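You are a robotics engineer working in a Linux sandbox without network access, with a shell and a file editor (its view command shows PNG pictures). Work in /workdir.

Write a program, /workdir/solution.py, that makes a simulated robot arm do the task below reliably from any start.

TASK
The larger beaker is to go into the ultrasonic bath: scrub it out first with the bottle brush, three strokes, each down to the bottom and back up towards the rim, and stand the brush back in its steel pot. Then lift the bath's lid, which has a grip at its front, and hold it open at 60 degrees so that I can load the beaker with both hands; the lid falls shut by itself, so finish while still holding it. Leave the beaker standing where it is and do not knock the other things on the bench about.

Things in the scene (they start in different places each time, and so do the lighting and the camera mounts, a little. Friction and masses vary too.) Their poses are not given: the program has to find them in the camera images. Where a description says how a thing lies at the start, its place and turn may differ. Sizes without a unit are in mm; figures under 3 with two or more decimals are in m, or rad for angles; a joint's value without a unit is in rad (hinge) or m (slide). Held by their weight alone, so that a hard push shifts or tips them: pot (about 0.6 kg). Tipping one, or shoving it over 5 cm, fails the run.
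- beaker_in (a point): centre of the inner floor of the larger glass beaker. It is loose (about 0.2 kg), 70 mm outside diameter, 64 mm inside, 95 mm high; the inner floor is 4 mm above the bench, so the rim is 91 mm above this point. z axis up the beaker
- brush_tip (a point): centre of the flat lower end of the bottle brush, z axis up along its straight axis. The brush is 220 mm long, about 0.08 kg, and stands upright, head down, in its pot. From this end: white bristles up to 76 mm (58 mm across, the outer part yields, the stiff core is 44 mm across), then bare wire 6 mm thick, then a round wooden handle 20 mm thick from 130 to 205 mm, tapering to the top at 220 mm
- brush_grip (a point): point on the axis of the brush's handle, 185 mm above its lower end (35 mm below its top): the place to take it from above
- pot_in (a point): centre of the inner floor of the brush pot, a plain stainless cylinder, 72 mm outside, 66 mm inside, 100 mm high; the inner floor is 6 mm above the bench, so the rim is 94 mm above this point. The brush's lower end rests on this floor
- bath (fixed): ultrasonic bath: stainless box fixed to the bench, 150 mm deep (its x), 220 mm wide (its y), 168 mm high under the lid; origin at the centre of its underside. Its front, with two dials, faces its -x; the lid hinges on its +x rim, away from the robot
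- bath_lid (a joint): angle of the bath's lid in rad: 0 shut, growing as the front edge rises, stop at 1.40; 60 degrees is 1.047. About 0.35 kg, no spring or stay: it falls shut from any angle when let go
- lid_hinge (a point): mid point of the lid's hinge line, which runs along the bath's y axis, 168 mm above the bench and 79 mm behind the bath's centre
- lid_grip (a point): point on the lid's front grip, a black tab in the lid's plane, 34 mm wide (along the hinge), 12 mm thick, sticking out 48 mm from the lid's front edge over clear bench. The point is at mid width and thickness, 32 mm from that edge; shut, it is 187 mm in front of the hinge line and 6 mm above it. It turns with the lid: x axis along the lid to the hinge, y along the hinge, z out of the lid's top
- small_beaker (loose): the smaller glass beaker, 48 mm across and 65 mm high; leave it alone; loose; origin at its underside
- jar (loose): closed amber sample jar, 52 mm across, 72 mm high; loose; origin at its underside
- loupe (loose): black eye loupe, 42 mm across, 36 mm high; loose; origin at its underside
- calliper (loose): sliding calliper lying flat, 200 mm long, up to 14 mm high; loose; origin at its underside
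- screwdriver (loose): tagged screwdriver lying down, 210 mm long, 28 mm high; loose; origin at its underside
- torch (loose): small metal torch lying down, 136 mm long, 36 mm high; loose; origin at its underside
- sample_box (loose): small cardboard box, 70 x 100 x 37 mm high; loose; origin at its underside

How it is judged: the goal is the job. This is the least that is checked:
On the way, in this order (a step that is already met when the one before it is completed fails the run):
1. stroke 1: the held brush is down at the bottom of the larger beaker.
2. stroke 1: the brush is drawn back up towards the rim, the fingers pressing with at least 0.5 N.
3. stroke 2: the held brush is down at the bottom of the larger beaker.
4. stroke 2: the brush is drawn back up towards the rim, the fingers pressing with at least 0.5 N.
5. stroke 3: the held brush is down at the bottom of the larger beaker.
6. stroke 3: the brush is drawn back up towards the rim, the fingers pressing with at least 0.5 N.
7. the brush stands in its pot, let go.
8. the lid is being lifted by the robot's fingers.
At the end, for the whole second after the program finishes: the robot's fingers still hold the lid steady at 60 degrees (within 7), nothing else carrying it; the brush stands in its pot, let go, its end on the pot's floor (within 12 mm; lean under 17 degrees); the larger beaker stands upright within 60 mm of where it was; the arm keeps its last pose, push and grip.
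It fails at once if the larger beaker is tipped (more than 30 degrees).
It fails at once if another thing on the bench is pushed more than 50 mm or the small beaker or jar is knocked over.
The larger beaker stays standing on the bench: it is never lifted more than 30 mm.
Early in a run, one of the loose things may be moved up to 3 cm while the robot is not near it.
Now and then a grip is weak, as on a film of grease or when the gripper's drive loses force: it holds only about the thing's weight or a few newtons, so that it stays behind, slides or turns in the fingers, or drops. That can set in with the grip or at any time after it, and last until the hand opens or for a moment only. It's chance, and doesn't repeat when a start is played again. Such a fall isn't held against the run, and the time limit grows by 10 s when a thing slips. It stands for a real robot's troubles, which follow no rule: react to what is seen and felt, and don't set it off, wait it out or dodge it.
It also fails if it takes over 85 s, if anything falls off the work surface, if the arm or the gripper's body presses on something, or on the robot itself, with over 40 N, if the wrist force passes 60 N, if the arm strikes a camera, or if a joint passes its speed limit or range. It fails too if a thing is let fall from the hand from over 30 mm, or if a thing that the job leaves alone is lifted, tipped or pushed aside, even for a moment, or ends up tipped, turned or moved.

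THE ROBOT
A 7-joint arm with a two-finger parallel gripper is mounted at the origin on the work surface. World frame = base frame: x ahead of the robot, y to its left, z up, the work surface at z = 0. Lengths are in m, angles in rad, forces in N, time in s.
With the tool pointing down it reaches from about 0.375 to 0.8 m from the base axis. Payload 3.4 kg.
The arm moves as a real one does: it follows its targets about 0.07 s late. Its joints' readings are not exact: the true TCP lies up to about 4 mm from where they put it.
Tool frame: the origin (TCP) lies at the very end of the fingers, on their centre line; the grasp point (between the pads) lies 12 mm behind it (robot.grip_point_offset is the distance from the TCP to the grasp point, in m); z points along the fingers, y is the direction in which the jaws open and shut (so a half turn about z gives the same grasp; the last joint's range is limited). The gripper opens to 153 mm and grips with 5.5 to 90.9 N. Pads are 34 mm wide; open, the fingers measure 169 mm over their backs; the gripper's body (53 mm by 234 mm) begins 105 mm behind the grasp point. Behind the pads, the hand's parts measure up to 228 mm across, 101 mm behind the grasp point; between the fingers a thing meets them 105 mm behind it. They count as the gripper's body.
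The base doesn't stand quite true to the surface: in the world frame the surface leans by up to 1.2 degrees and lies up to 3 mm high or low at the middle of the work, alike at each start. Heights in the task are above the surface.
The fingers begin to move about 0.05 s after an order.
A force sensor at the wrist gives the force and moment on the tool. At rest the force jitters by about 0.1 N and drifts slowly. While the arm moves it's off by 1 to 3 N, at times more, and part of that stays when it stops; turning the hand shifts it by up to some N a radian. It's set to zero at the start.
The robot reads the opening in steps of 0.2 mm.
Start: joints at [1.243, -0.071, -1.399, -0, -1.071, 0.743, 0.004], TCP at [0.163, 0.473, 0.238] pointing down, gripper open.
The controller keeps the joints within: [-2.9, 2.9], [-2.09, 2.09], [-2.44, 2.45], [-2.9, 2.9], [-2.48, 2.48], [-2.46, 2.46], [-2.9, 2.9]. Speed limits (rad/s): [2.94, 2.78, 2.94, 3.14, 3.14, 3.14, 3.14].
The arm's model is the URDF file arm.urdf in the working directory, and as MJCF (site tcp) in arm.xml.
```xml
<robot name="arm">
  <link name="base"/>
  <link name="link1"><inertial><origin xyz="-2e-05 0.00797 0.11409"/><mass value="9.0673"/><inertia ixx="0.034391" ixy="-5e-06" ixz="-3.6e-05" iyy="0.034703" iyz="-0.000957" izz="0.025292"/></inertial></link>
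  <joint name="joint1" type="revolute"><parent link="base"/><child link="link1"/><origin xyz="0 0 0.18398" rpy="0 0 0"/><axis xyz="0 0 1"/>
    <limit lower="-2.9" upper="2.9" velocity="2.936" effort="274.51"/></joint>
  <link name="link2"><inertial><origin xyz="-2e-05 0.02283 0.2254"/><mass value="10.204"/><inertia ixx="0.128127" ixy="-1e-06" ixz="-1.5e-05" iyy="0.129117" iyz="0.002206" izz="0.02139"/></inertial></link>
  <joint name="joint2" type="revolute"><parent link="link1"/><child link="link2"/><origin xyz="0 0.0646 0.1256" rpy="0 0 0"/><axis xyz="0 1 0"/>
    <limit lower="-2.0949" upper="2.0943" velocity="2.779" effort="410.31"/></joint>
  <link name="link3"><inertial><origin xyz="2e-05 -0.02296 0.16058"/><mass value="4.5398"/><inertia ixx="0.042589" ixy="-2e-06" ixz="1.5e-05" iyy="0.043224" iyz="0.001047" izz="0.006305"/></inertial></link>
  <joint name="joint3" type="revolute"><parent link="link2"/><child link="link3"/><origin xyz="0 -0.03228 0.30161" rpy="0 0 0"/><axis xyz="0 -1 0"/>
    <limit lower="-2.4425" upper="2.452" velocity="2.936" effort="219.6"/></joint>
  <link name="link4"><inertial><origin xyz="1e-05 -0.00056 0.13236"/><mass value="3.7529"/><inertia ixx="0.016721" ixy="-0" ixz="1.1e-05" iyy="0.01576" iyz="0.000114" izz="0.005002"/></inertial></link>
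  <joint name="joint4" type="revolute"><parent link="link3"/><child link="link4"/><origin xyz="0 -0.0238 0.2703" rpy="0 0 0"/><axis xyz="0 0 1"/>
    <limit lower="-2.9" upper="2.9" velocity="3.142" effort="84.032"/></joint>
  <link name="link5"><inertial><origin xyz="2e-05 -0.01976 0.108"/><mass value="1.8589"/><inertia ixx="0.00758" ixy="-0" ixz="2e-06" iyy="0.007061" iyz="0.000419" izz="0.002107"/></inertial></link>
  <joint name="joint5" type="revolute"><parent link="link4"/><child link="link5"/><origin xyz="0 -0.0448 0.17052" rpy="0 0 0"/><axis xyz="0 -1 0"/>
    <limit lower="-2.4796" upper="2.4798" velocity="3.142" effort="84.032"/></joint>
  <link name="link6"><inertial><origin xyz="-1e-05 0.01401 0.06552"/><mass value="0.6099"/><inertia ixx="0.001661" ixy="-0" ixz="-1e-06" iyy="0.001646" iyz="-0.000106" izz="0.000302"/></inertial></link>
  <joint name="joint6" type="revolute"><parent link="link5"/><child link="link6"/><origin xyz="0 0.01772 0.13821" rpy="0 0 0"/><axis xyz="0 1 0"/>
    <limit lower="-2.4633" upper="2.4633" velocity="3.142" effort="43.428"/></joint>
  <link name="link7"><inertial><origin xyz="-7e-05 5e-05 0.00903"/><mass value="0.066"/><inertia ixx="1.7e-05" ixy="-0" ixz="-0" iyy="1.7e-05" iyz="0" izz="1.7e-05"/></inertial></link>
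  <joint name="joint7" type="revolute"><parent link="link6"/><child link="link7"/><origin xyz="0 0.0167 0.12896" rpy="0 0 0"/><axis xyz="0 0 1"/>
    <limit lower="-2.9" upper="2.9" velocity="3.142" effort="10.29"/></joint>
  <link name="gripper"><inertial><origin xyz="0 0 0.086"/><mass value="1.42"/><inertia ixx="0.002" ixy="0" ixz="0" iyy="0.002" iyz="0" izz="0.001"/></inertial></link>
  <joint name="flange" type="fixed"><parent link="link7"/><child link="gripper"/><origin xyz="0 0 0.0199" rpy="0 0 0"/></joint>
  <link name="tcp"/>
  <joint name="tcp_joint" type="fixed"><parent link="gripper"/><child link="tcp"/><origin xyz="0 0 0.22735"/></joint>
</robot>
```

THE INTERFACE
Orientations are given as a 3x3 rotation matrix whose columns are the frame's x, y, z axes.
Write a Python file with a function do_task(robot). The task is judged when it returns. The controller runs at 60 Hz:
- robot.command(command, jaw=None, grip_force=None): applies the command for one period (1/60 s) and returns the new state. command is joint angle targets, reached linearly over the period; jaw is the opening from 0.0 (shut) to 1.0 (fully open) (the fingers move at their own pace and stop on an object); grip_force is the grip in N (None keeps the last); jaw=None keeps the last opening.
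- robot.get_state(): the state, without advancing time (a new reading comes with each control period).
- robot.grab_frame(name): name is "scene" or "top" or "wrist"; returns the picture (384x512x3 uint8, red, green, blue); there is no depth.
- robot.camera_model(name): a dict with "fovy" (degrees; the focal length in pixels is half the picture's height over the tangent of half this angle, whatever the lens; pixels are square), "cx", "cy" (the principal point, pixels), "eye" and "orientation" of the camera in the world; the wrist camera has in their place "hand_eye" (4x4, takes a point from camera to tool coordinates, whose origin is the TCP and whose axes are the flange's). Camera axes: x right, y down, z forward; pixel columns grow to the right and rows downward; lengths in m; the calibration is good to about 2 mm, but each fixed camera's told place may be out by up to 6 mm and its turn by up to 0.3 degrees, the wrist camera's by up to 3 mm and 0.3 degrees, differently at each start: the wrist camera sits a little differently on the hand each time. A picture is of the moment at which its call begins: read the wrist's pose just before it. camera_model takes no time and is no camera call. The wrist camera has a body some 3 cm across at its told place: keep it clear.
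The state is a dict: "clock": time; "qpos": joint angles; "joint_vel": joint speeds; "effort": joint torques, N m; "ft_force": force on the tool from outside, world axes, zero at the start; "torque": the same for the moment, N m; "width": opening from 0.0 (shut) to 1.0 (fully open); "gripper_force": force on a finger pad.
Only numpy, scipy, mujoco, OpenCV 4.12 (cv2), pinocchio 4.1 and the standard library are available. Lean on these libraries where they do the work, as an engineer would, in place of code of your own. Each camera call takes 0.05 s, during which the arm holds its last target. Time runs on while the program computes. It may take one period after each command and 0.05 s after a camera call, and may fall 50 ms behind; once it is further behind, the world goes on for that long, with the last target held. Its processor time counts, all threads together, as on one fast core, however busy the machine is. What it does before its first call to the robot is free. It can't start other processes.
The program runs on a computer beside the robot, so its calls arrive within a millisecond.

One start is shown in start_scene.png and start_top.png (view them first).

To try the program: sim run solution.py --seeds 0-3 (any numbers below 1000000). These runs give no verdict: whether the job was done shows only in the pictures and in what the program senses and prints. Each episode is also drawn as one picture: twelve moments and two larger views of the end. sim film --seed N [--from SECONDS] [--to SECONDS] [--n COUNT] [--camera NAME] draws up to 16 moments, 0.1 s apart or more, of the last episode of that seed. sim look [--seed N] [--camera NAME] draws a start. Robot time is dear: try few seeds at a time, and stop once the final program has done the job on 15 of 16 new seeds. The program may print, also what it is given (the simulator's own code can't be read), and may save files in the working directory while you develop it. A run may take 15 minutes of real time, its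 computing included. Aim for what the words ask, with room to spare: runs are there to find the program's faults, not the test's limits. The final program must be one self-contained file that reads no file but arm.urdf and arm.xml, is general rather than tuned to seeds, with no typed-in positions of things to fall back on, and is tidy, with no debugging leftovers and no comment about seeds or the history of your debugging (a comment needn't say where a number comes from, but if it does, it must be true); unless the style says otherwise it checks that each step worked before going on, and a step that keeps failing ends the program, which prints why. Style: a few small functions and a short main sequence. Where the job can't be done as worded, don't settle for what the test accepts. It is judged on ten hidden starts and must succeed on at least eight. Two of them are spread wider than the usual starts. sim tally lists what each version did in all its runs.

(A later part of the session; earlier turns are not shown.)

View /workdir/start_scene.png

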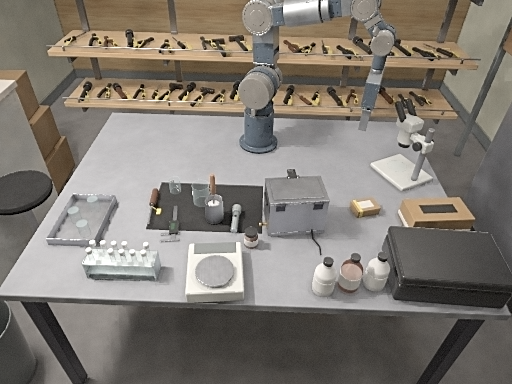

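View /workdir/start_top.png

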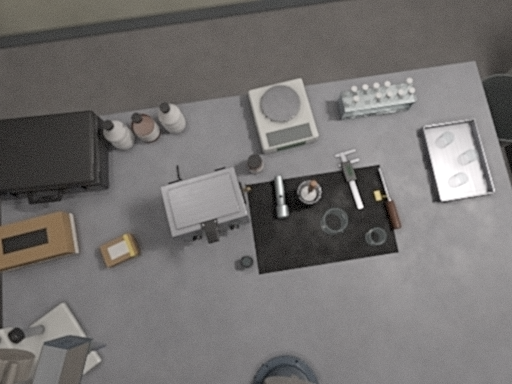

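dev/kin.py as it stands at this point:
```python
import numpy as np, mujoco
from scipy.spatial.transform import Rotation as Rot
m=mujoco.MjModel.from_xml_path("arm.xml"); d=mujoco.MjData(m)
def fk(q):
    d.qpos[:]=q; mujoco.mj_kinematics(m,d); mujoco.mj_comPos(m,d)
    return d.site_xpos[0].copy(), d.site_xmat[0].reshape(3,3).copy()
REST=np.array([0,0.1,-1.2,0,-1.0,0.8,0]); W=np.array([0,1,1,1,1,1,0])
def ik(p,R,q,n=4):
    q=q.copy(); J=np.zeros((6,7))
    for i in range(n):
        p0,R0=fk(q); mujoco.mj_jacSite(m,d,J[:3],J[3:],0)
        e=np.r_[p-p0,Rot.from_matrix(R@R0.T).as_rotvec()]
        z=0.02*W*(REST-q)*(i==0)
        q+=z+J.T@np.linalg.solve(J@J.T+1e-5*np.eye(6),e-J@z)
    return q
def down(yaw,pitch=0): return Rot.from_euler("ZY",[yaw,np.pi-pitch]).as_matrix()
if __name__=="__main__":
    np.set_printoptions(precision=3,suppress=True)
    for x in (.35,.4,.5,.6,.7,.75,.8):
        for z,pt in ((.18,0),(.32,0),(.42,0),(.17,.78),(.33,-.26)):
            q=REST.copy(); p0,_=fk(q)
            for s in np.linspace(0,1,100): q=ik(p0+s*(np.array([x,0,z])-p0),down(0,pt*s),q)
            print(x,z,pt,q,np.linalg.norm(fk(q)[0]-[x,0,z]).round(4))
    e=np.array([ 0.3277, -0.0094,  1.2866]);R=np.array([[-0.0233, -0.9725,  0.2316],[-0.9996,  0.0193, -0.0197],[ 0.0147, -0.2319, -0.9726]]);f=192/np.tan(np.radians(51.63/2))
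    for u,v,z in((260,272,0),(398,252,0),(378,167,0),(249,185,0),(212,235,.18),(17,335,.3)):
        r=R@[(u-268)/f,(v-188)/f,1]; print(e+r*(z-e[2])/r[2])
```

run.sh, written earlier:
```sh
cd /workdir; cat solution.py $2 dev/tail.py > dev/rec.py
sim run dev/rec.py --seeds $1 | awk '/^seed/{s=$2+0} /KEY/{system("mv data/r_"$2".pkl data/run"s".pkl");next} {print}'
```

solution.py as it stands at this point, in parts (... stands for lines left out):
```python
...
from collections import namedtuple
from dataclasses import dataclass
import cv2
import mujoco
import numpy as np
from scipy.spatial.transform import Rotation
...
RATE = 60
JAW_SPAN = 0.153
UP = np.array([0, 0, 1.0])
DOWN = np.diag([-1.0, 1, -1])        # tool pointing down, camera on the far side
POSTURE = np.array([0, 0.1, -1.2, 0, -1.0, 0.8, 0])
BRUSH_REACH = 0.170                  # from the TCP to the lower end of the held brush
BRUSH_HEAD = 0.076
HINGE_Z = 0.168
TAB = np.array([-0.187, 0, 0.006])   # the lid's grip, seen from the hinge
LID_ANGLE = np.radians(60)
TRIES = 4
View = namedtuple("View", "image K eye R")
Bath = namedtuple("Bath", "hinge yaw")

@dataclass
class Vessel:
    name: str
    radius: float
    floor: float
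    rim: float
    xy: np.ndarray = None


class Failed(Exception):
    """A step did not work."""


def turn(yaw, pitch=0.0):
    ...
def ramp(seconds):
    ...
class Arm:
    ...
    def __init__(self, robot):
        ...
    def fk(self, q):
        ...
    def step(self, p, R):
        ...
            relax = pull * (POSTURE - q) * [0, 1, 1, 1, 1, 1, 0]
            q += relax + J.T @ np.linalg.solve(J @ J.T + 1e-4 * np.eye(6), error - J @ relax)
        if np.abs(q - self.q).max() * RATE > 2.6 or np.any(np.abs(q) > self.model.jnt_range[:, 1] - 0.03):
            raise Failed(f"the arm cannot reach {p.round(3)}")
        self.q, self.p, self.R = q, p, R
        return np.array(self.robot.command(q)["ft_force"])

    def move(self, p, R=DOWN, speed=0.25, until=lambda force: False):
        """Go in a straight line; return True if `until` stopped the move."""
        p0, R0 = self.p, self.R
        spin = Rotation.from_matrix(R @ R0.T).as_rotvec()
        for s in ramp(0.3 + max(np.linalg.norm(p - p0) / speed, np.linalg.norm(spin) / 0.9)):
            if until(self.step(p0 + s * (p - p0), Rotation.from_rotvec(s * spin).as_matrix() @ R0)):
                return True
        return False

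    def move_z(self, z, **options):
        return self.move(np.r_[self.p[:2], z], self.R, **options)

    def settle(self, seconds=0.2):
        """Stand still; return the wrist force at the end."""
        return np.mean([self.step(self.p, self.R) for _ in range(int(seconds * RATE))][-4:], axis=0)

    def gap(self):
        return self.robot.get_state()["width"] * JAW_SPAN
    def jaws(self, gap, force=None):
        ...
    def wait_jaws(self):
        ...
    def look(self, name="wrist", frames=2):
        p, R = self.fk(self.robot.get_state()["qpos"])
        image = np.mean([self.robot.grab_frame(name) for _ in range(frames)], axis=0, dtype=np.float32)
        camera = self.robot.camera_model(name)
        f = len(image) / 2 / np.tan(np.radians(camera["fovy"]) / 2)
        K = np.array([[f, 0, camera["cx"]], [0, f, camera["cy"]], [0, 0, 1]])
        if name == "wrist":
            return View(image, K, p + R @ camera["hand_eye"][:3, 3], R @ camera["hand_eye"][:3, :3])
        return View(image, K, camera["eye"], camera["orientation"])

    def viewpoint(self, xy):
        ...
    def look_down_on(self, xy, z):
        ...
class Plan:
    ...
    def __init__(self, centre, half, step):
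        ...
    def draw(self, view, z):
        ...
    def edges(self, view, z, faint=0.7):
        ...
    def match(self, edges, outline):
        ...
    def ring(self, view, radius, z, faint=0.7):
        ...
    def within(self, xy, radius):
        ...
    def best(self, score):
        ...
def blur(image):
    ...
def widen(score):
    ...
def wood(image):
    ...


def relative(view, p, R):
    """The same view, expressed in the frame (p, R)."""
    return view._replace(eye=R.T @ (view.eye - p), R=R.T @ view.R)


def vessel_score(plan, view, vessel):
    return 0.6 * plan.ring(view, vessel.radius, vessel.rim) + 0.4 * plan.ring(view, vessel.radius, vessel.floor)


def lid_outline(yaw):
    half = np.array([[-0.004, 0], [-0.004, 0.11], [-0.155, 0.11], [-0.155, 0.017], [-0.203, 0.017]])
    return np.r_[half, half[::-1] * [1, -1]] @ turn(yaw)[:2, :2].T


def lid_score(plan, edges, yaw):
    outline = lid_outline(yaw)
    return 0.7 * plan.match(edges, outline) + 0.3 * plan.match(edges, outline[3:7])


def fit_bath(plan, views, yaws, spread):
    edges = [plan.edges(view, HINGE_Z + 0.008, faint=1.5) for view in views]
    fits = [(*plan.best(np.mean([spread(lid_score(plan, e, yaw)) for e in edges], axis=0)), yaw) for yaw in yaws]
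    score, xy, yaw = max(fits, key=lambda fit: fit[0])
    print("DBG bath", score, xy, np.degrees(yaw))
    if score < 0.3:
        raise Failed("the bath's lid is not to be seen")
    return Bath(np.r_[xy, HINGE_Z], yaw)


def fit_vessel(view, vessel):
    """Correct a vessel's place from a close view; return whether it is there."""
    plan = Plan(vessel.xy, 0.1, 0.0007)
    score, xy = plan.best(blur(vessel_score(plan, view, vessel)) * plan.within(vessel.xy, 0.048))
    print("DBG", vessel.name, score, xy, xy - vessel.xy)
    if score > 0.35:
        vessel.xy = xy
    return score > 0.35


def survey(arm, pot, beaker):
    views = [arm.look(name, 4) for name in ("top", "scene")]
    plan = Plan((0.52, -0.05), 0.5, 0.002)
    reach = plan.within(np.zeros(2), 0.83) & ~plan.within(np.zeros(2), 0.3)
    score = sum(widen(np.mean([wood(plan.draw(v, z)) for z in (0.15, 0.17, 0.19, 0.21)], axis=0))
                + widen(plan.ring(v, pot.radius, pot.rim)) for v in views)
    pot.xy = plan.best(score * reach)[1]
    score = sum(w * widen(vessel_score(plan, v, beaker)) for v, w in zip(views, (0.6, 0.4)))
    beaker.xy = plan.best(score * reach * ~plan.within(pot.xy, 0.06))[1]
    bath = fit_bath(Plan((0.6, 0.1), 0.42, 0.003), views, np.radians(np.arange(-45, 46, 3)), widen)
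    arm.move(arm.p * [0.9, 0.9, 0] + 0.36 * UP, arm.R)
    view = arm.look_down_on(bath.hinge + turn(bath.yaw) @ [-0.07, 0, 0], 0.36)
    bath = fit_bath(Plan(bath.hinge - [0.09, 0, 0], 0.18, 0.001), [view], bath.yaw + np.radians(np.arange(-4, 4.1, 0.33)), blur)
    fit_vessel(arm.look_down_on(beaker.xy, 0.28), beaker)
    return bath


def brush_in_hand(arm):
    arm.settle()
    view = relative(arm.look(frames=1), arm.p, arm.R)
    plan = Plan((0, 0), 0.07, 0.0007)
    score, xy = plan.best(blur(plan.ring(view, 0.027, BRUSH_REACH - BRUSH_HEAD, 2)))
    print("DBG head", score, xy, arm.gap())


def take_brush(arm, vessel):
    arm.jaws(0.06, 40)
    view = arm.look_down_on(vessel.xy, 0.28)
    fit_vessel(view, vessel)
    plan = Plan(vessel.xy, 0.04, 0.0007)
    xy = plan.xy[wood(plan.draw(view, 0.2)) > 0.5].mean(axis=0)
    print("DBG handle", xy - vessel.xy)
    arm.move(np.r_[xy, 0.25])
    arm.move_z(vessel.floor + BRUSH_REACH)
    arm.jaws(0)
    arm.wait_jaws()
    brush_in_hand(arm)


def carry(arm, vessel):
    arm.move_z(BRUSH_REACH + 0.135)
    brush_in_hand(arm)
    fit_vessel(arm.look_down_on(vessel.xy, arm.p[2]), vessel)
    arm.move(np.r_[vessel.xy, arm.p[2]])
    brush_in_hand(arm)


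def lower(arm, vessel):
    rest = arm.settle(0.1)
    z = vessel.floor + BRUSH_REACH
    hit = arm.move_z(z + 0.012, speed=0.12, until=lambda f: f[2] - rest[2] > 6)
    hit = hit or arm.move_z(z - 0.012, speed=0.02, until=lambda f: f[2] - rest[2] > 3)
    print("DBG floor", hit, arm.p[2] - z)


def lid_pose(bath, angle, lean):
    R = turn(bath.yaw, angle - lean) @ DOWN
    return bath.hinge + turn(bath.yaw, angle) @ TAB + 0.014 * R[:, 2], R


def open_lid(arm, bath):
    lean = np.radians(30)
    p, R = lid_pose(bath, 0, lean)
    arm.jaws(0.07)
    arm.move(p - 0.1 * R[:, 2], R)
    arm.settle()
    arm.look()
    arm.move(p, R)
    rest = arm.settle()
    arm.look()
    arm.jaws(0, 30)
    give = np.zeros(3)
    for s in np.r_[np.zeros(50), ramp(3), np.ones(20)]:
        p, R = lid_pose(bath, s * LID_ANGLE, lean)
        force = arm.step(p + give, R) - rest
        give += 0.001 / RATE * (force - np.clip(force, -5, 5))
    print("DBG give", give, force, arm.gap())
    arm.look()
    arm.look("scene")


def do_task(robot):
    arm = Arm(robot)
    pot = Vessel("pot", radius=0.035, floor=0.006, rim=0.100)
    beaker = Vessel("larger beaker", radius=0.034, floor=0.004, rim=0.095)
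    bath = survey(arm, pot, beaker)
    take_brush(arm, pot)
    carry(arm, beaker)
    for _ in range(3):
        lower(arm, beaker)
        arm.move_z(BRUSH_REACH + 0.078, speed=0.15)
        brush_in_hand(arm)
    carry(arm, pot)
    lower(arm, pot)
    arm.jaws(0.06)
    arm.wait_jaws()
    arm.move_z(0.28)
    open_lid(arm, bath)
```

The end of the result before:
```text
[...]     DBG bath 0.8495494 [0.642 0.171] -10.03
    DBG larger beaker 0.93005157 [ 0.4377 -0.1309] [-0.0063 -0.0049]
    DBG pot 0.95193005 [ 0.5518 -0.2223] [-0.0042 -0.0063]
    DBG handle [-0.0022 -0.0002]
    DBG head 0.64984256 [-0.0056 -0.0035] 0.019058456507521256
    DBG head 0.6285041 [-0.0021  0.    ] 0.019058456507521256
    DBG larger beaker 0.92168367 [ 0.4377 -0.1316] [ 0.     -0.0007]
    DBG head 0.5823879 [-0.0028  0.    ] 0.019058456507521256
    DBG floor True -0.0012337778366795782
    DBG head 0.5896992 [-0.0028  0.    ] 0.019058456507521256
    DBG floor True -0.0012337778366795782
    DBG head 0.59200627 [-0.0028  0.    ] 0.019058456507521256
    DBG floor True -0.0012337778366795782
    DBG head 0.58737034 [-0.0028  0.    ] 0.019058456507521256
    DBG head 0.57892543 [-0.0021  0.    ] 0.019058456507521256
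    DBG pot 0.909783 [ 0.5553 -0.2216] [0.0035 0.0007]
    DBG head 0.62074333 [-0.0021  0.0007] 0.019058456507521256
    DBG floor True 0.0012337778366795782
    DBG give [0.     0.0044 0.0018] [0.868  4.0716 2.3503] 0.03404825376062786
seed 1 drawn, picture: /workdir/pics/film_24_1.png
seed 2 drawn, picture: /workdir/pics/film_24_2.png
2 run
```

```bash
cd /workdir; cat > dev/show.py <<'E'
import sys,pickle,cv2,numpy as np
sys.path.insert(0,'dev'); from kin import fk
S,F,C=pickle.load(open(f'data/run{sys.argv[1]}.pkl','rb'))
t0,t1=(map(float,sys.argv[2:4]) if len(sys.argv)>2 else (0,S[-1]['clock']+1))
I=[];last=-1;ln=''
for n,s,im in F:
    if (s['clock']-last>.2 or n!=ln) and t0<=s['clock']<=t1:
        im=cv2.resize(im[:330,:,::-1],(384,248),interpolation=cv2.INTER_AREA); cv2.putText(im,'%.1f'%s['clock'],(3,240),0,.6,(0,255,255),2); I.append(im)
    last=s['clock'];ln=n
I=I[:25]
while len(I)%5: I.append(I[0]*0)
P=np.full((400,1920,3),255,np.uint8); t=(np.array([s['clock'] for s in S])-t0)/(t1-t0)*1920
for v in range(-30,41,10): cv2.line(P,(0,220-v*5),(1920,220-v*5),(220,)*3); cv2.putText(P,str(v),(0,220-v*5),0,.4,(0,0,0))
for v in range(int(t0),int(t1),2): cv2.putText(P,str(v),(int((v-t0)/(t1-t0)*1920),395),0,.4,(0,0,0))
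f=np.array([np.r_[s['ft_force'],s['gripper_force'],s['width']*153/2,fk(s['qpos'])[0][2]*100] for s in S])
for k,c in enumerate([(0,0,255),(0,160,0),(255,0,0),(0,160,255),(255,0,255),(0,0,0)]): cv2.polylines(P,[np.int32(np.c_[t,220-f[:,k]*5])],False,c)
cv2.imwrite('m.png',np.vstack([np.hstack(I[i:i+5]) for i in range(0,len(I),5)]+[P]))
E
python dev/show.py 2
```

View /workdir/m.png

View /workdir/pics/film_24_2.png

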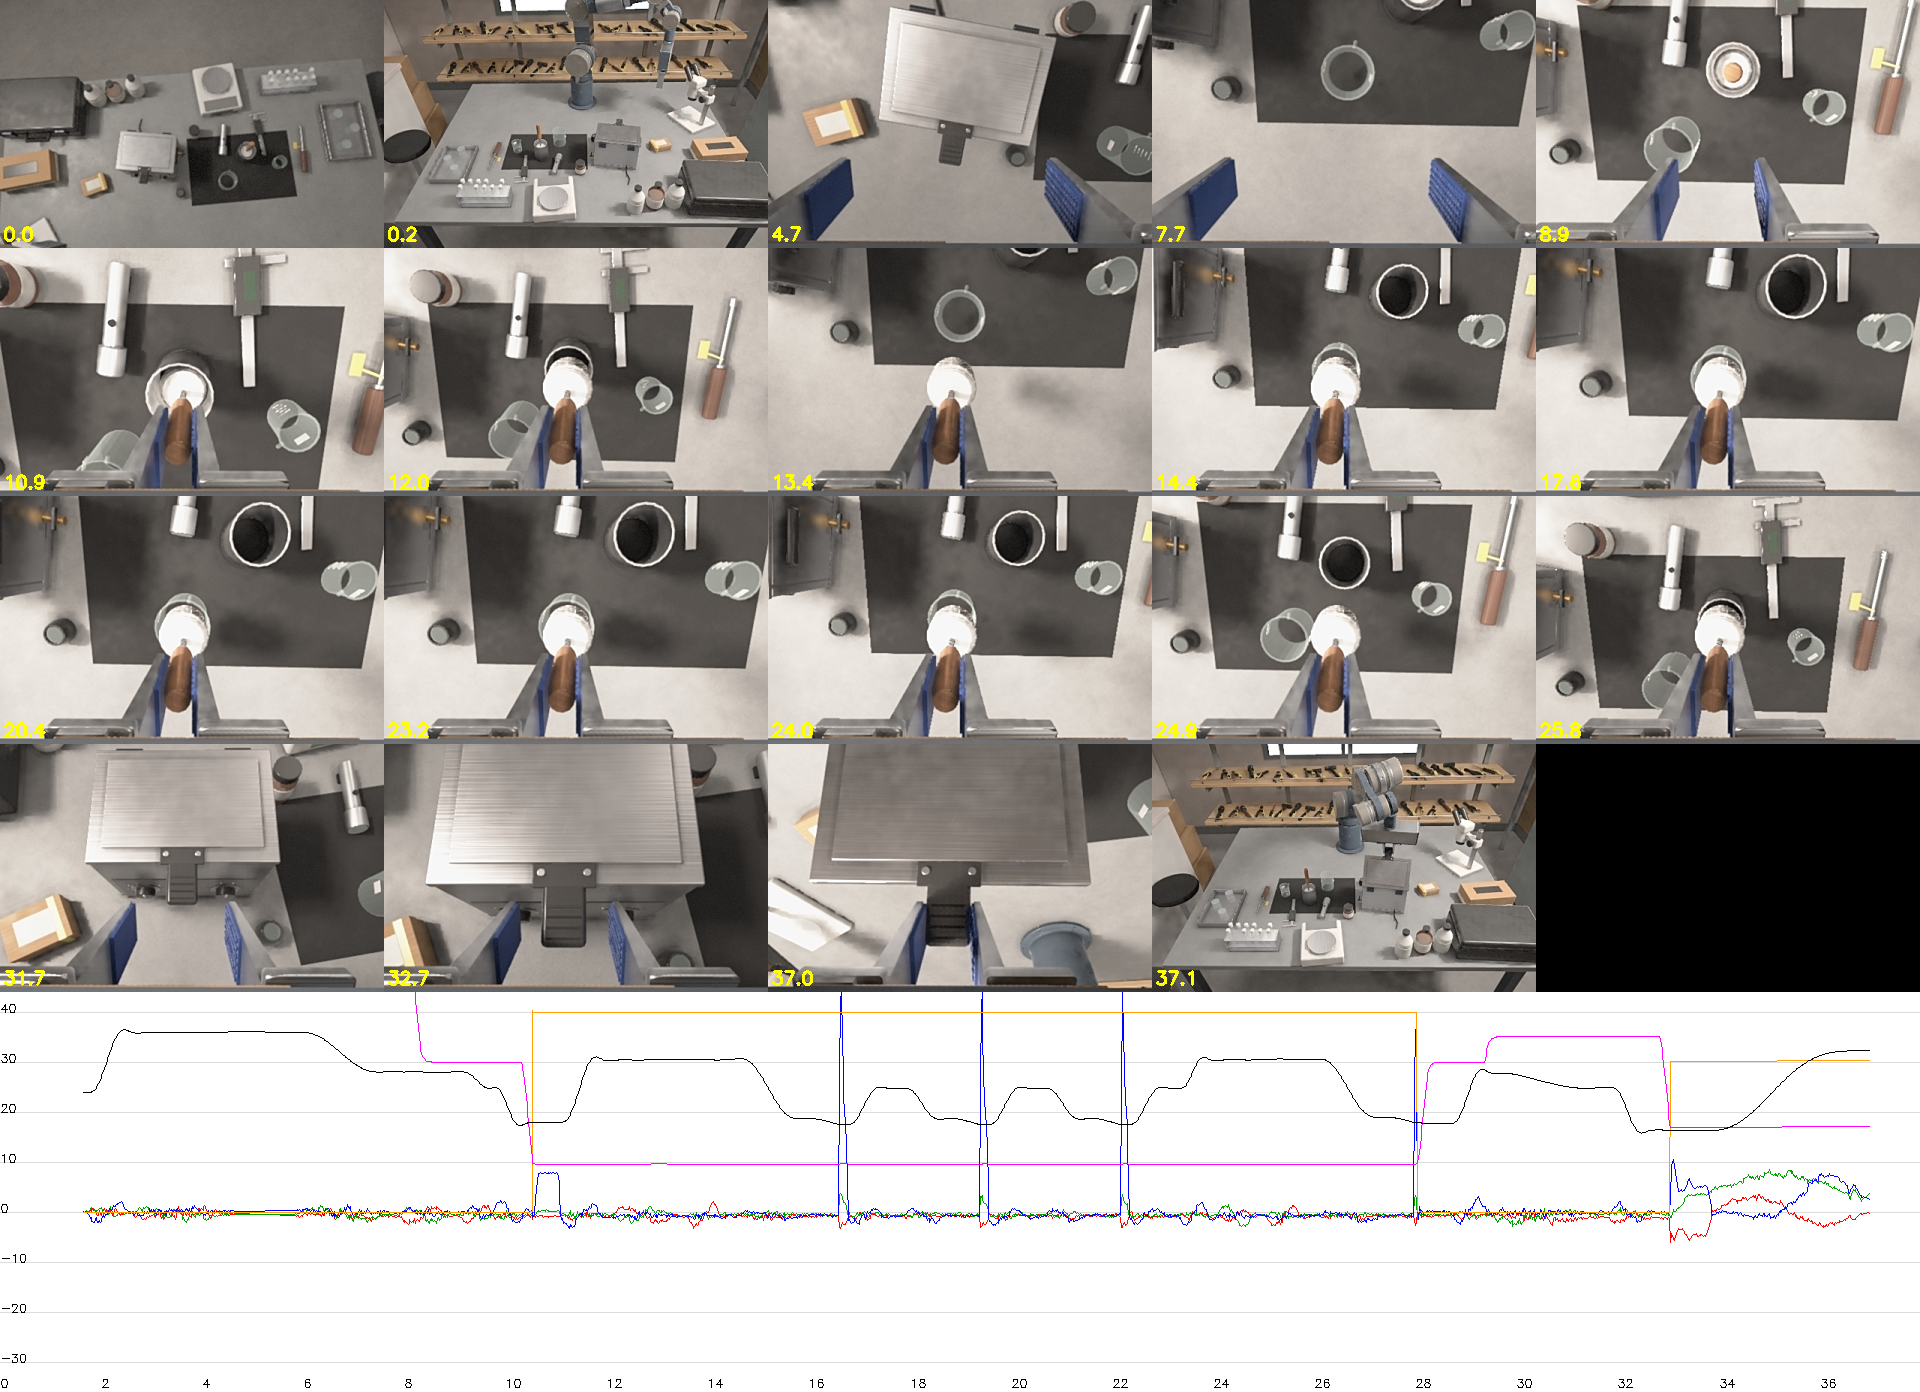

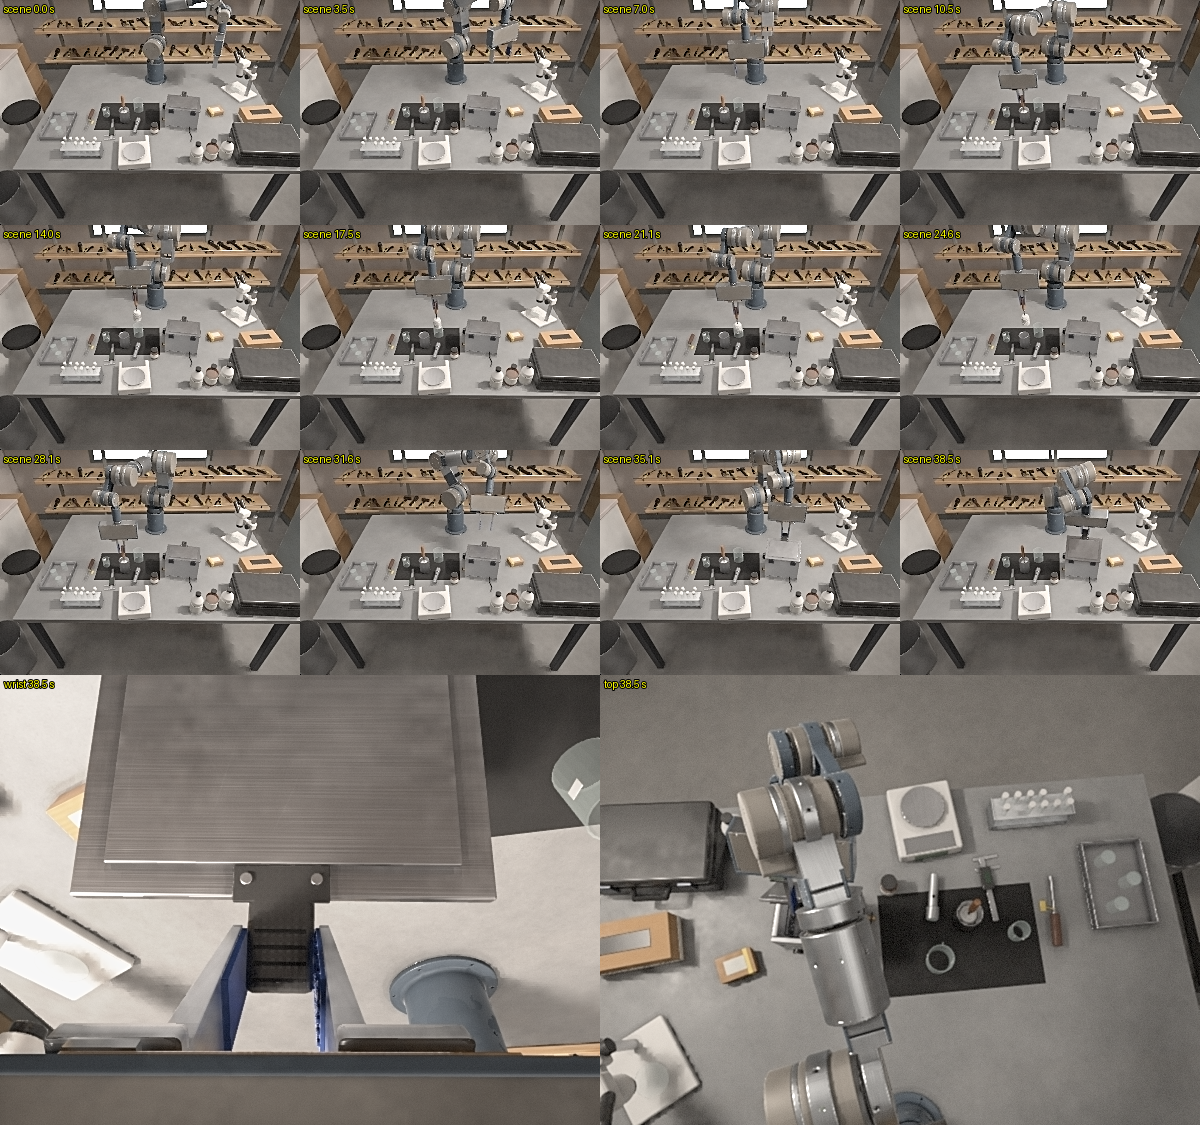

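```bash
cd /workdir; cat > dev/t2.py <<'E'
import sys,pickle,cv2,numpy as np
sys.path[:0]=['dev','.']; from kin import fk
from solution import *
np.set_printoptions(precision=1,suppress=True,linewidth=200)
for sd in (1,2):
  S,F,C=pickle.load(open(f'data/run{sd}.pkl','rb'))
  if sd==2:
   for a,b in((9.9,10.6),(15.3,16.7),(11.4,12)):
    print(np.array([[fk(s['qpos'])[0][2]*1000,s['ft_force'][2]] for s in S if a<s['clock']<b][::2]).T)
  I=[]
  for n,s,im in F:
    if n=='wrist' and s['width']<.15:
        m=np.uint8(wood(blur(np.float32(im)))>.5)[150:320,200:280]
        k,l,st,c=cv2.connectedComponentsWithStats(m); j=1+st[1:,4].argmax(); print(round(s['clock'],1),st[j],c[j]); I.append(np.vstack([im[120:320,200:280,::-1],np.dstack([m*255]*3)]))
cv2.imwrite('m.png',cv2.resize(np.hstack(I),None,fx=2,fy=2))
E
python dev/t2.py
```

View /workdir/m.png

```text
11.1 [  13   56   35   84 2037] [ 31.3 100.7]
12.2 [  13   56   37   84 2131] [31.9 99.6]
13.3 [  13   60   35   81 2029] [ 31.4 102.5]
13.4 [  13   60   35   81 2014] [ 31.4 102.7]
14.3 [  13   59   36   82 2075] [ 31.4 102.1]
17.5 [  14   60   35   81 2058] [ 31.4 101.8]
20.3 [  13   60   36   81 2065] [ 31.4 101.7]
23.1 [  13   61   36   80 2052] [ 31.3 102. ]
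23.9 [  14   61   35   80 2049] [ 31.5 102. ]
25.0 [  13   57   37   83 2057] [ 31.6 100.2]
25.1 [  13   56   36   84 2066] [ 31.6 100.1]
25.9 [  13   57   37   83 2113] [31.8 99.7]
[[240.9 235.  227.7 219.5 210.8 202.3 194.2 187.1 181.2 176.8 174.1 173.1 173.3 174.4 175.9 177.3 178.4 179.1 179.4 179.4 179.3]
 [  2.3   1.6   2.    1.4   0.7  -0.4  -1.2  -1.9  -1.9  -2.2  -2.   -2.2  -1.3  -0.4   0.1   0.6   0.5   0.    0.4  -1.   -0.2]]
[[228.7 223.1 217.7 212.6 207.8 203.5 199.7 196.4 193.7 191.5 189.8 188.5 187.5 186.9 186.6 186.5 186.5 186.5 186.5 186.5 186.5 186.6 186.5 186.5 186.3 186.  185.5 184.9 184.3 183.5 182.7 181.9
  181.  180.1 179.2 178.3 177.3 176.4 175.4 174.5 174.4 174.5]
 [ -0.3  -0.5  -0.7  -0.7  -1.   -0.9  -1.3  -1.7  -1.3  -1.1  -1.1  -1.3  -1.1  -1.   -1.2  -1.1  -0.8  -0.8  -0.7  -0.7  -0.8  -0.7  -0.5  -0.4  -0.4  -0.5  -0.6  -0.7  -0.6  -0.7  -0.3  -0.5
   -1.   -0.8  -1.   -1.   -0.6  -0.7  -0.6  27.3  44.9  27.6]]
[[228.2 239.1 250.1 261.  271.3 280.7 289.1 296.1 301.8 306.1 308.8 310.  309.8 308.7 307.1 305.3 303.8 302.8]
 [ -1.4  -1.   -0.2  -0.3   0.6   0.4   0.5   0.6   0.7   1.5   1.6   1.3   0.7  -0.   -0.4  -1.   -1.   -1.2]]
10.9 [  19   51   37   87 2393] [38.2 96.6]
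12.0 [  19   51   37   86 2372] [38.2 95.8]
13.4 [  20   51   35   86 2338] [38.2 95.7]
13.5 [  20   51   35   86 2341] [38.2 95.7]
14.4 [  20   51   36   86 2318] [38.2 96. ]
17.6 [  19   51   36   86 2312] [38.1 95.9]
20.4 [  19   51   36   86 2319] [38.1 96. ]
23.2 [  19   51   36   86 2319] [38.1 96. ]
24.0 [  20   51   36   86 2303] [38.2 95.9]
24.9 [  19   51   37   86 2336] [38.1 96.2]
24.9 [  19   51   37   86 2336] [38.1 96.2]
25.8 [  20   51   36   86 2384] [38.3 95.9]
```

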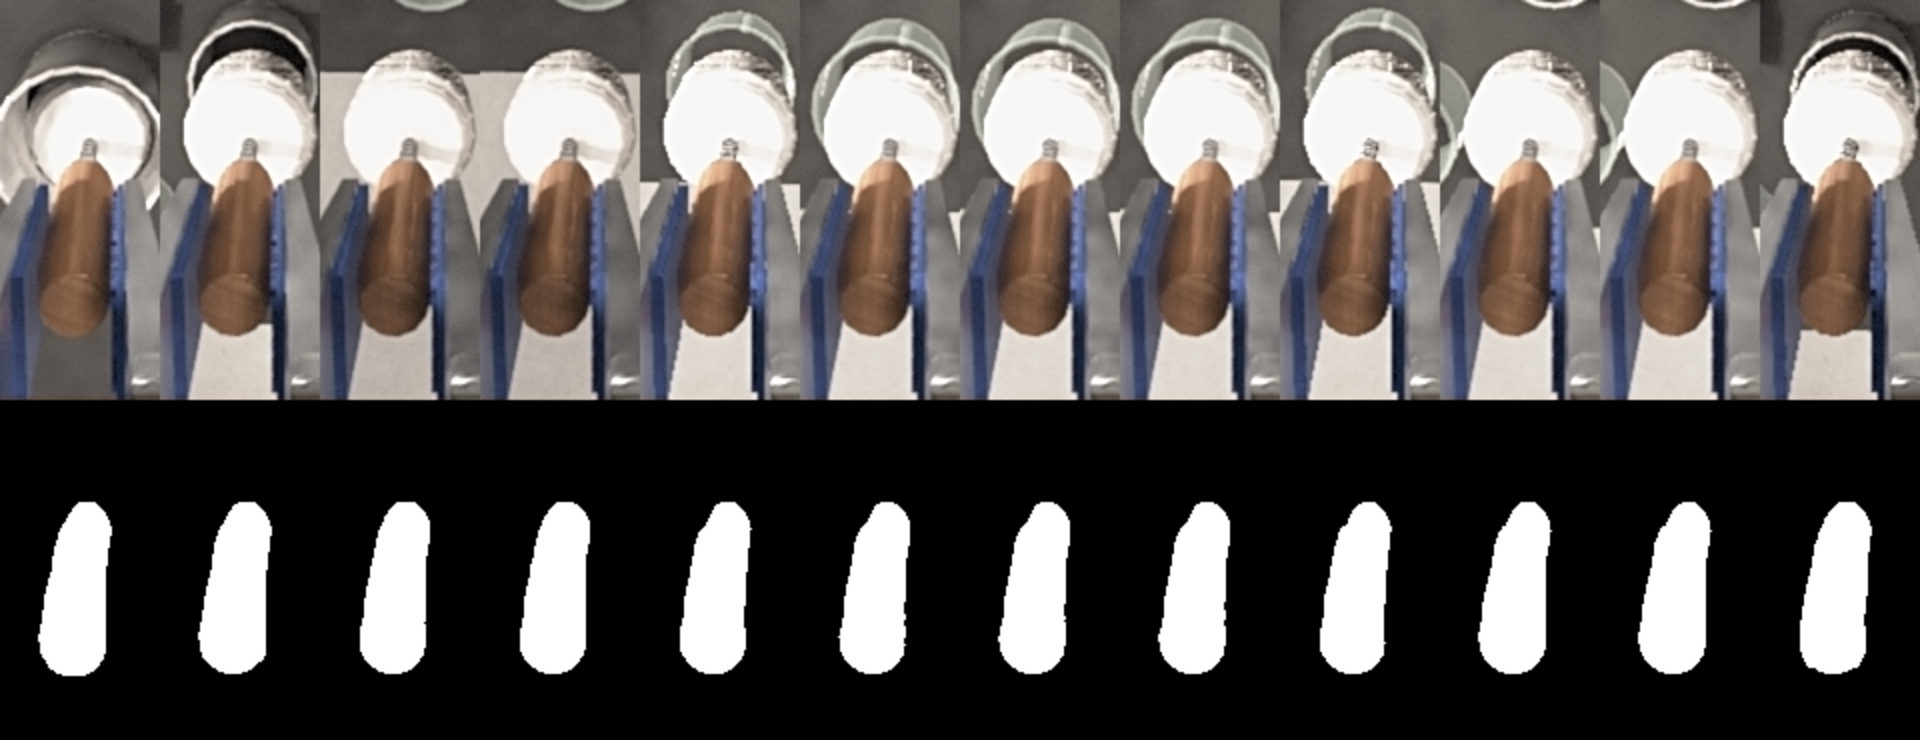

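```bash
cd /workdir; python - <<'E'
s=open('solution.py').read()
s=s[:s.index('def vessel_score')]
s=s.replace('''    xy: np.ndarray = None
''','''    glass: bool
    xy: np.ndarray = None
''')
s=s.replace('''        for s in ramp(0.3 + max(np.linalg.norm(p - p0) / speed, np.linalg.norm(spin) / 0.9)):''','''        for s in ramp(max(0.2 + 2.6 * np.linalg.norm(p - p0)**0.5, 1.4 * np.linalg.norm(spin))):''').replace("R=DOWN, speed=0.25, until","R=DOWN, until")
s=s.replace('''    def settle(self''','''    def pose(self):
        return self.fk(self.robot.get_state()["qpos"])

    def move_exactly(self, p, R=DOWN):
        """Move, then take out the few millimetres by which the joints stop short."""
        self.move(p, R)
        self.settle(0.15)
        for _ in range(40):
            error = p - self.pose()[0]
            if np.linalg.norm(error) < 0.001:
                break
            self.step(self.p + 0.06 * error, R)

    def settle(self''')
s=s.replace('''        p, R = self.fk(self.robot.get_state()["qpos"])
        image =''','''        p, R = self.pose()
        image =''').replace('''        camera = self.robot.camera_model(name)
''','''        image /= np.median(((image + 1) / (image[..., 1:2] + 1))[::8, ::8], axis=(0, 1))  # white balance
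        camera = self.robot.camera_model(name)
''')
s+='''def vessel_score(plan, view, vessel):
    rim = plan.ring(view, vessel.radius, vessel.rim)
    return 0.6 * rim + 0.4 * plan.ring(view, vessel.radius, vessel.floor) if vessel.glass else rim


def lid_score(plan, edges, yaw):
    half = np.array([[-0.004, 0], [-0.004, 0.11], [-0.155, 0.11], [-0.155, 0.017], [-0.203, 0.017]])
    outline = np.r_[half, half[::-1] * [1, -1]] @ turn(yaw)[:2, :2].T
    return 0.7 * plan.match(edges, outline) + 0.3 * plan.match(edges, outline[3:7])


def fit_bath(plan, views, yaws, spread):
    edges = [plan.edges(view, HINGE_Z + 0.008, faint=1.5) for view in views]
    fits = [(*plan.best(np.mean([spread(lid_score(plan, e, yaw)) for e in edges], axis=0)), yaw) for yaw in yaws]
    score, xy, yaw = max(fits, key=lambda fit: fit[0])
    print("DBG bath", score, xy, np.degrees(yaw))
    if score < 0.3:
        raise Failed("the bath's lid is not to be seen")
    return Bath(np.r_[xy, HINGE_Z], yaw)


def fit_vessel(view, vessel):
    """Correct a vessel's place from a close view."""
    plan = Plan(vessel.xy, 0.1, 0.0007)
    score, xy = plan.best(blur(vessel_score(plan, view, vessel)) * plan.within(vessel.xy, 0.048))
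    print("DBG", vessel.name, score, xy, xy - vessel.xy)
    if score < 0.4:
        raise Failed(f"the {vessel.name} is not to be seen")
    vessel.xy = xy


def retry(step, *args):
    for _ in range(TRIES - 1):
        try:
            return step(*args)
        except Failed as reason:
            print(f"Trying again: {reason}.")
    return step(*args)


def confirm_beaker(arm, beaker, plan, score):
    """Take a close look at the likeliest place that has not been tried yet."""
    beaker.xy = plan.best(score)[1]
    score[plan.within(beaker.xy, 0.035)] = 0
    fit_vessel(arm.look_down_on(beaker.xy, 0.28), beaker)


def survey(arm, pot, beaker):
    """Find the pot, the beaker and the bath; return the bath."""
    views = [arm.look(name, 4) for name in ("top", "scene")]
    plan = Plan((0.52, -0.05), 0.5, 0.002)
    reach = plan.within(np.zeros(2), 0.83) & ~plan.within(np.zeros(2), 0.3)
    score = sum(widen(np.mean([wood(plan.draw(v, z)) for z in (0.15, 0.17, 0.19, 0.21)], axis=0))
                + widen(vessel_score(plan, v, pot)) for v in views)
    pot.xy = plan.best(score * reach)[1]
    score = sum(w * widen(vessel_score(plan, v, beaker)) for v, w in zip(views, (0.6, 0.4)))
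    bath = fit_bath(Plan((0.6, 0.1), 0.42, 0.003), views, np.radians(np.arange(-45, 46, 3)), widen)

    arm.jaws(0.06)
    arm.move(arm.p * [0.9, 0.9, 0] + 0.36 * UP, arm.R)
    centre = bath.hinge + turn(bath.yaw) @ [-0.08, 0, 0]
    yaws = bath.yaw + np.radians(np.linspace(-4, 4, 25))
    bath = fit_bath(Plan(centre, 0.18, 0.001), [arm.look_down_on(centre, 0.36)], yaws, blur)
    retry(confirm_beaker, arm, beaker, plan, score * reach * ~plan.within(pot.xy, 0.06))
    return bath


def handle_near(view, xy):
    """Where the handle of a standing brush is, seen from above; None if there is none."""
    plan = Plan(xy, 0.06, 0.001)
    points = plan.xy[largest(wood(plan.draw(view, 0.195)) > 0.5)]
    print("DBG handle", len(points), points.mean(axis=0) - xy)
    return points.mean(axis=0) if len(points) > 150 else None


def largest(mask):
    count, labels, stats, _ = cv2.connectedComponentsWithStats(np.uint8(mask))
    return labels == 1 + stats[1:, cv2.CC_STAT_AREA].argmax() if count > 1 else mask


class Brush:
    """The work with the brush, and what is known of it."""

    def __init__(self, arm, pot, beaker, bath):
        self.arm, self.pot, self.beaker, self.bath = arm, pot, beaker, bath
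        self.vessel = pot
        self.strokes = 0

    def in_hand(self):
        """The held brush in the tool frame: z of the handle's top, and xy of the head."""
        self.arm.settle(0.1)
        if not 0.012 < self.arm.gap() < 0.028:
            raise Failed("the brush is not between the fingers")
        view = relative(self.arm.look(frames=1), *self.arm.pose())
        plan = Plan((0, 0), 0.08, 0.0007)
        head = plan.best(blur(plan.ring(view, 0.027, BRUSH_REACH - BRUSH_HEAD, 2)) * plan.within(np.zeros(2), 0.03))
        side = plan.draw(relative(view, np.zeros(3), turn(0, -np.pi / 2)), -0.009)
        handle = plan.xy[largest((wood(side) > 0.5) & (np.abs(plan.xy[..., 1]) < 0.012))]
        if len(handle) < 100:
            raise Failed("the brush is not to be seen in the hand")
        print("DBG hand", round(self.arm.robot.get_state()["clock"], 1), handle[:, 0].min().round(4), *head)
        return handle[:, 0].min(), head[1]

    def take(self):
        arm, vessel = self.arm, self.vessel
        view = arm.look_down_on(vessel.xy, 0.28)
        fit_vessel(view, vessel)
        xy = handle_near(view, vessel.xy)
        if xy is None:
            raise Failed("lost")
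        arm.move_exactly(np.r_[xy, 0.25])
        arm.move_exactly(np.r_[xy, vessel.floor + BRUSH_REACH])
        arm.jaws(0, 25)
        arm.wait_jaws()
        self.top = self.in_hand()[0]
        self.bottom = None

    def draw_up(self):
        self.arm.move_z(BRUSH_REACH + 0.078)
        if abs(self.in_hand()[0] - self.top) > 0.005:
            self.lower()
            raise Failed("the brush slid in the fingers")

    def carry(self, vessel):
        arm = self.arm
        arm.move_z(BRUSH_REACH + 0.125)
        fit_vessel(arm.look_down_on(vessel.xy, arm.p[2]), vessel)
        top, head = self.in_hand()
        arm.move_exactly(np.r_[vessel.xy - DOWN[:2, :2] @ head, arm.p[2]])
        self.vessel, self.bottom = vessel, None

    def lower(self):
        arm = self.arm
        slid = self.in_hand()[0] - self.top
        rest = arm.settle(0.07)
        z = self.vessel.floor + BRUSH_REACH + slid
        if arm.move_z(self.bottom + slid + 0.005 if self.bottom else z + 0.009, until=lambda f: f[2] - rest[2] > 6):
            raise Failed("blocked")
        rest = arm.settle(0.15)
        while arm.step(arm.p - 0.008 / RATE * UP, arm.R)[2] - rest[2] < 2:
            if arm.p[2] < z - 0.012:
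                raise Failed("no floor")
        self.bottom = arm.p[2] - slid
        arm.step(arm.p + 0.0005 * UP, arm.R)
        print("DBG floor", arm.p[2] - z)

    def let_go(self):
        self.arm.jaws(0.06)
        self.arm.wait_jaws()
        self.arm.move_z(max(0.28, self.arm.p[2]))

    def scrub(self):
        try:
            self.take()
            self.draw_up()
            if self.strokes < 3 and self.vessel is not self.beaker:
                self.carry(self.beaker)
            while self.strokes < 3:
                self.lower()
                self.draw_up()
                self.strokes += 1
            if self.vessel is not self.pot:
                self.carry(self.pot)
            self.lower()
        finally:
            self.let_go()
        handle_near(self.arm.look_down_on(self.pot.xy, 0.28), self.pot.xy)


def lid_pose(bath, angle):
    """The tool pose that pinches the sides of the lid's grip; it leans more the further the bath is."""
    lean = np.radians(np.interp(np.linalg.norm(bath.hinge[:2]), [0.58, 0.80], [20, 50]))
    R = turn(bath.yaw, angle - lean) @ DOWN
    return bath.hinge + turn(bath.yaw, angle) @ TAB + 0.016 * R[:, 2], R


def lid_angle(view, bath):
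    plan = Plan((-0.09, 0), 0.14, 0.001)
    def score(angle):
        edges = plan.edges(relative(view, bath.hinge, turn(bath.yaw, angle)), 0.008, faint=1.5)
        return lid_score(plan, edges, 0)[plan.within(np.zeros(2), 0.01)].max()
    A = LID_ANGLE + np.radians(np.arange(-10, 11, 2))
    print("DBG lid", np.array([score(a) for a in A]).round(2))
    return max(A, key=score)


def open_lid(arm, bath):
    p, R = lid_pose(bath, 0)
    arm.jaws(0.07)
    arm.move(p - 0.08 * R[:, 2], R)
    arm.move_exactly(p, R)
    rest = arm.settle()
    arm.jaws(0, 25)
    give = arm.p - p
    for s in np.r_[np.zeros(40), ramp(3), np.ones(20)]:
        p, R = lid_pose(bath, s * LID_ANGLE)
        force = arm.step(p + give, R) - rest
        give += 0.001 / RATE * (force - np.clip(force, -5, 5))
        if s and abs(arm.gap() - 0.034) > 0.006:
            raise Failed("lid slipped")
    print("DBG give", give, force, arm.gap())
    lid_angle(arm.look(), bath)


def do_task(robot):
    arm = Arm(robot)
    pot = Vessel("pot", radius=0.035, floor=0.006, rim=0.100, glass=False)
    beaker = Vessel("larger beaker", radius=0.034, floor=0.004, rim=0.095, glass=True)
    try:
        bath = survey(arm, pot, beaker)
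        retry(Brush(arm, pot, beaker, bath).scrub)
        retry(open_lid, arm, bath)
    except Failed as reason:
        print(f"Stopped: {reason}.")
'''
open('solution.py','w').write(s)
E
bash dev/run.sh 8-12 | grep -v drawn
```

```text
seed 8: ran (45.36 s, 2.88 s of it while the program computed)
  peaks (forces smoothed over 0.04 s; joint_speed as a share of its limit): {'wrist_N': 9.09, 'joint_speed': 0.53}
  printed:
    DBG bath 0.7243669 [0.669 0.181] 0.0
    DBG bath 0.8405213 [0.658 0.182] -0.666666666666667
    DBG larger beaker 0.86344934 [ 0.3539 -0.3546] [-0.0021  0.0014]
    DBG pot 0.96484745 [ 0.443  -0.0892] [-0.007   0.0028]
    DBG handle 271 [-0.0019  0.0005]
    DBG hand 13.0 -0.0476 0.63089967 [-0.0063  0.0021]
    DBG hand 14.0 -0.0469 0.5558039 [-0.0049 -0.0014]
    DBG larger beaker 0.8626799 [ 0.3539 -0.3546] [0. 0.]
    DBG hand 16.9 -0.0476 0.53509426 [-0.0056 -0.0007]
    DBG hand 18.1 -0.0476 0.52090794 [-0.0056 -0.0007]
    DBG floor 0.004966666666666231
    DBG hand 21.1 -0.0476 0.52350605 [-0.0056 -0.0014]
    DBG hand 21.2 -0.0476 0.5076212 [-0.0049 -0.0014]
    DBG floor 0.005033333333332418
    DBG hand 23.9 -0.0476 0.51719856 [-0.0056 -0.0014]
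    DBG hand 24.1 -0.0476 0.50829697 [-0.0049 -0.0014]
    DBG floor 0.004966666666665259
    DBG hand 26.9 -0.0476 0.51715803 [-0.0049 -0.0014]
    DBG pot 0.97666794 [ 0.443  -0.0899] [ 0.     -0.0007]
    DBG hand 29.6 -0.0476 0.54847324 [-0.0049 -0.0014]
    DBG hand 30.9 -0.0476 0.58626086 [-0.0042 -0.0014]
    DBG floor 0.0005666666666657993
    DBG handle 273 [-0.006   0.0026]
    DBG give [0.0003 0.002  0.0021] [0.3829 5.5918 3.4208] 0.03404825376062786
    DBG lid [0.51 0.49 0.49 0.51 0.57 0.59 0.55 0.49 0.42 0.39 0.33]
seed 9: stopped at 18.32 s: the force at the wrist passed 60 N (18.32 s, 2.08 s of it while the program computed)
  peaks (forces smoothed over 0.04 s; joint_speed as a share of its limit): {'wrist_N': 61.47, 'joint_speed': 0.37}
  printed:
    DBG bath 0.6994369 [0.693 0.193] 6.000000000000001
    DBG bath 0.8336689 [0.6884 0.1916] 5.666666666666667
    DBG larger beaker 0.8832951 [ 0.3744 -0.2748] [-0.0056 -0.0028]
    DBG pot 0.92589396 [ 0.5905 -0.0002] [-0.0035 -0.0042]
    DBG handle 240 [-0.0013 -0.0003]
    DBG hand 13.1 -0.0399 0.6094449 [-0.0063 -0.0014]
    Trying again: the brush is not to be seen in the hand.
    DBG pot 0.8267369 [ 0.5926 -0.0044] [ 0.0021 -0.0042]
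    DBG handle 235 [ 0.0009 -0.0175]
    Exception ignored in: <_io.TextIOWrapper mode='rw' encoding='UTF-8'>
    Traceback (most recent call last):
    BrokenPipeError: [Errno 32] Broken pipe
seed 10: ran (46.28 s, 2.93 s of it while the program computed)
  peaks (forces smoothed over 0.04 s; joint_speed as a share of its limit): {'wrist_N': 15.12, 'joint_speed': 0.64}
  printed:
    DBG bath 0.6970402 [0.696 0.163] -9.0
    DBG bath 0.8206158 [0.692  0.1675] -8.333333333333334
    DBG larger beaker 0.9114537 [ 0.4904 -0.014 ] [-0.0056  0.    ]
    DBG pot 0.9555231 [ 0.5805 -0.2427] [-0.0035 -0.0007]
    DBG handle 248 [ 0.0009 -0.0005]
    DBG hand 12.3 -0.0511 0.6866608 [-0.0056  0.0007]
    DBG hand 13.3 -0.0511 0.57048774 [-0.0042  0.0028]
    DBG larger beaker 0.92195547 [ 0.4904 -0.014 ] [0. 0.]
    DBG hand 16.1 -0.0511 0.5093213 [-0.0042  0.0014]
    DBG hand 17.4 -0.0511 0.56343615 [-0.0035  0.    ]
    DBG floor -0.004233333333334671
    DBG hand 21.5 -0.0511 0.5900919 [-0.0042  0.0028]
    DBG hand 21.6 -0.0511 0.5806692 [-0.0035  0.0028]
    DBG floor -0.0044333333333351765
    DBG hand 24.5 -0.0511 0.5870716 [-0.0042  0.0028]
    DBG hand 24.7 -0.0511 0.58457476 [-0.0035  0.0028]
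    DBG floor -0.004366666666668989
    DBG hand 27.5 -0.0511 0.5934444 [-0.0042  0.0028]
    DBG pot 0.9713354 [ 0.584  -0.2441] [ 0.0035 -0.0014]
    DBG hand 30.2 -0.0511 0.61161345 [-0.0035  0.0007]
    DBG hand 31.4 -0.0511 0.576342 [-0.0028  0.0007]
    DBG floor 0.0006999999999991457
    DBG handle 246 [-0.0049  0.0014]
    DBG give [ 0.0001 -0.0009  0.0022] [-0.4796  5.6384  3.7108] 0.03404825376062786
    DBG lid [0.49 0.53 0.58 0.61 0.64 0.62 0.56 0.49 0.45 0.41 0.36]
seed 11: ran (44.74 s, 2.99 s of it while the program computed)
  peaks (forces smoothed over 0.04 s; joint_speed as a share of its limit): {'wrist_N': 10.66, 'joint_speed': 0.78}
  printed:
    DBG bath 0.7219614 [0.63  0.187] -12.000000000000002
    DBG bath 0.7671693 [0.6327 0.1886] -12.000000000000002
    DBG larger beaker 0.8853042 [ 0.5443 -0.2867] [ 0.0063 -0.0007]
    DBG pot 0.96800375 [ 0.4076 -0.266 ] [0.0056 0.    ]
    DBG handle 293 [-0.0018  0.0012]
    DBG hand 12.4 -0.0504 0.65709513 [-0.0049  0.    ]
    DBG hand 13.4 -0.0504 0.49687222 [-0.0147 -0.0077]
    DBG larger beaker 0.9049675 [ 0.5443 -0.2867] [0. 0.]
    DBG hand 15.5 -0.0511 0.6010385 [-0.0028 -0.0021]
    DBG hand 16.7 -0.0511 0.6104342 [-0.0021 -0.0021]
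    DBG floor 0.002433333333332649
    DBG hand 20.0 -0.0539 0.6049571 [-0.0028 -0.0021]
    DBG hand 20.1 -0.0539 0.60544807 [-0.0028 -0.0021]
    DBG floor 0.004633333333332379
    DBG hand 22.7 -0.0539 0.60244614 [-0.0028 -0.0021]
    DBG hand 22.8 -0.0504 0.60500693 [-0.0028 -0.0021]
    DBG floor 0.0017666666666649455
    DBG hand 25.9 -0.0539 0.60263675 [-0.0028 -0.0021]
    DBG pot 0.9673982 [ 0.4083 -0.2667] [ 0.0007 -0.0007]
    DBG hand 28.6 -0.0511 0.48798916 [-0.0098 -0.0035]
    DBG hand 29.8 -0.0511 0.48799396 [-0.0266 -0.0056]
    DBG floor 0.001099999999999185
    DBG handle 307 [-0.0117  0.0044]
    DBG give [0.0013 0.005  0.0003] [2.601  4.6186 3.7411] 0.03404825376062786
    DBG lid [0.45 0.45 0.47 0.48 0.49 0.5  0.44 0.36 0.33 0.31 0.26]
seed 12: ran (45.4 s, 3.13 s of it while the program computed)
  peaks (forces smoothed over 0.04 s; joint_speed as a share of its limit): {'wrist_N': 10.01, 'joint_speed': 0.55}
  printed:
    DBG bath 0.6324834 [0.651 0.241] -9.0
    DBG bath 0.8615767 [0.645  0.2455] -8.333333333333334
    DBG larger beaker 0.85919255 [ 0.6573 -0.2854] [-0.0007 -0.0014]
    DBG pot 0.96206236 [0.4772 0.0018] [-0.0028 -0.0042]
    DBG handle 281 [-0.0012  0.0038]
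    DBG hand 13.3 -0.0469 0.6278498 [-0.007  -0.0007]
    DBG hand 14.3 -0.0469 0.54323316 [-0.0112 -0.0049]
    DBG larger beaker 0.8506446 [ 0.6573 -0.2854] [0. 0.]
    DBG hand 17.2 -0.0469 0.569595 [-0.0035 -0.0014]
    DBG hand 18.4 -0.0476 0.52759814 [-0.0035 -0.0021]
    DBG floor 0.007099999999999773
    DBG hand 21.0 -0.0469 0.54326636 [-0.0049 -0.0014]
    DBG hand 21.2 -0.0469 0.5357743 [-0.0042 -0.0014]
    DBG floor 0.007033333333332614
    DBG hand 23.9 -0.0476 0.53892493 [-0.0042 -0.0014]
    DBG hand 24.1 -0.0469 0.5434802 [-0.0042 -0.0014]
    DBG floor 0.007099999999998802
    DBG hand 26.8 -0.0476 0.54118687 [-0.0049 -0.0014]
    DBG pot 0.97573584 [0.4765 0.0025] [-0.0007  0.0007]
    DBG hand 29.9 -0.0469 0.47853962 [-0.0112 -0.0028]
    DBG hand 31.1 -0.0476 0.5536932 [-0.0294 -0.0028]
    DBG floor 0.0012333333333325314
    DBG handle 291 [-0.0119  0.004 ]
    DBG give [0.0003 0.0015 0.0001] [1.6297 5.5755 0.1084] 0.03404825376062786
    DBG lid [0.4  0.41 0.42 0.46 0.52 0.55 0.55 0.52 0.46 0.43 0.33]
5 run
```

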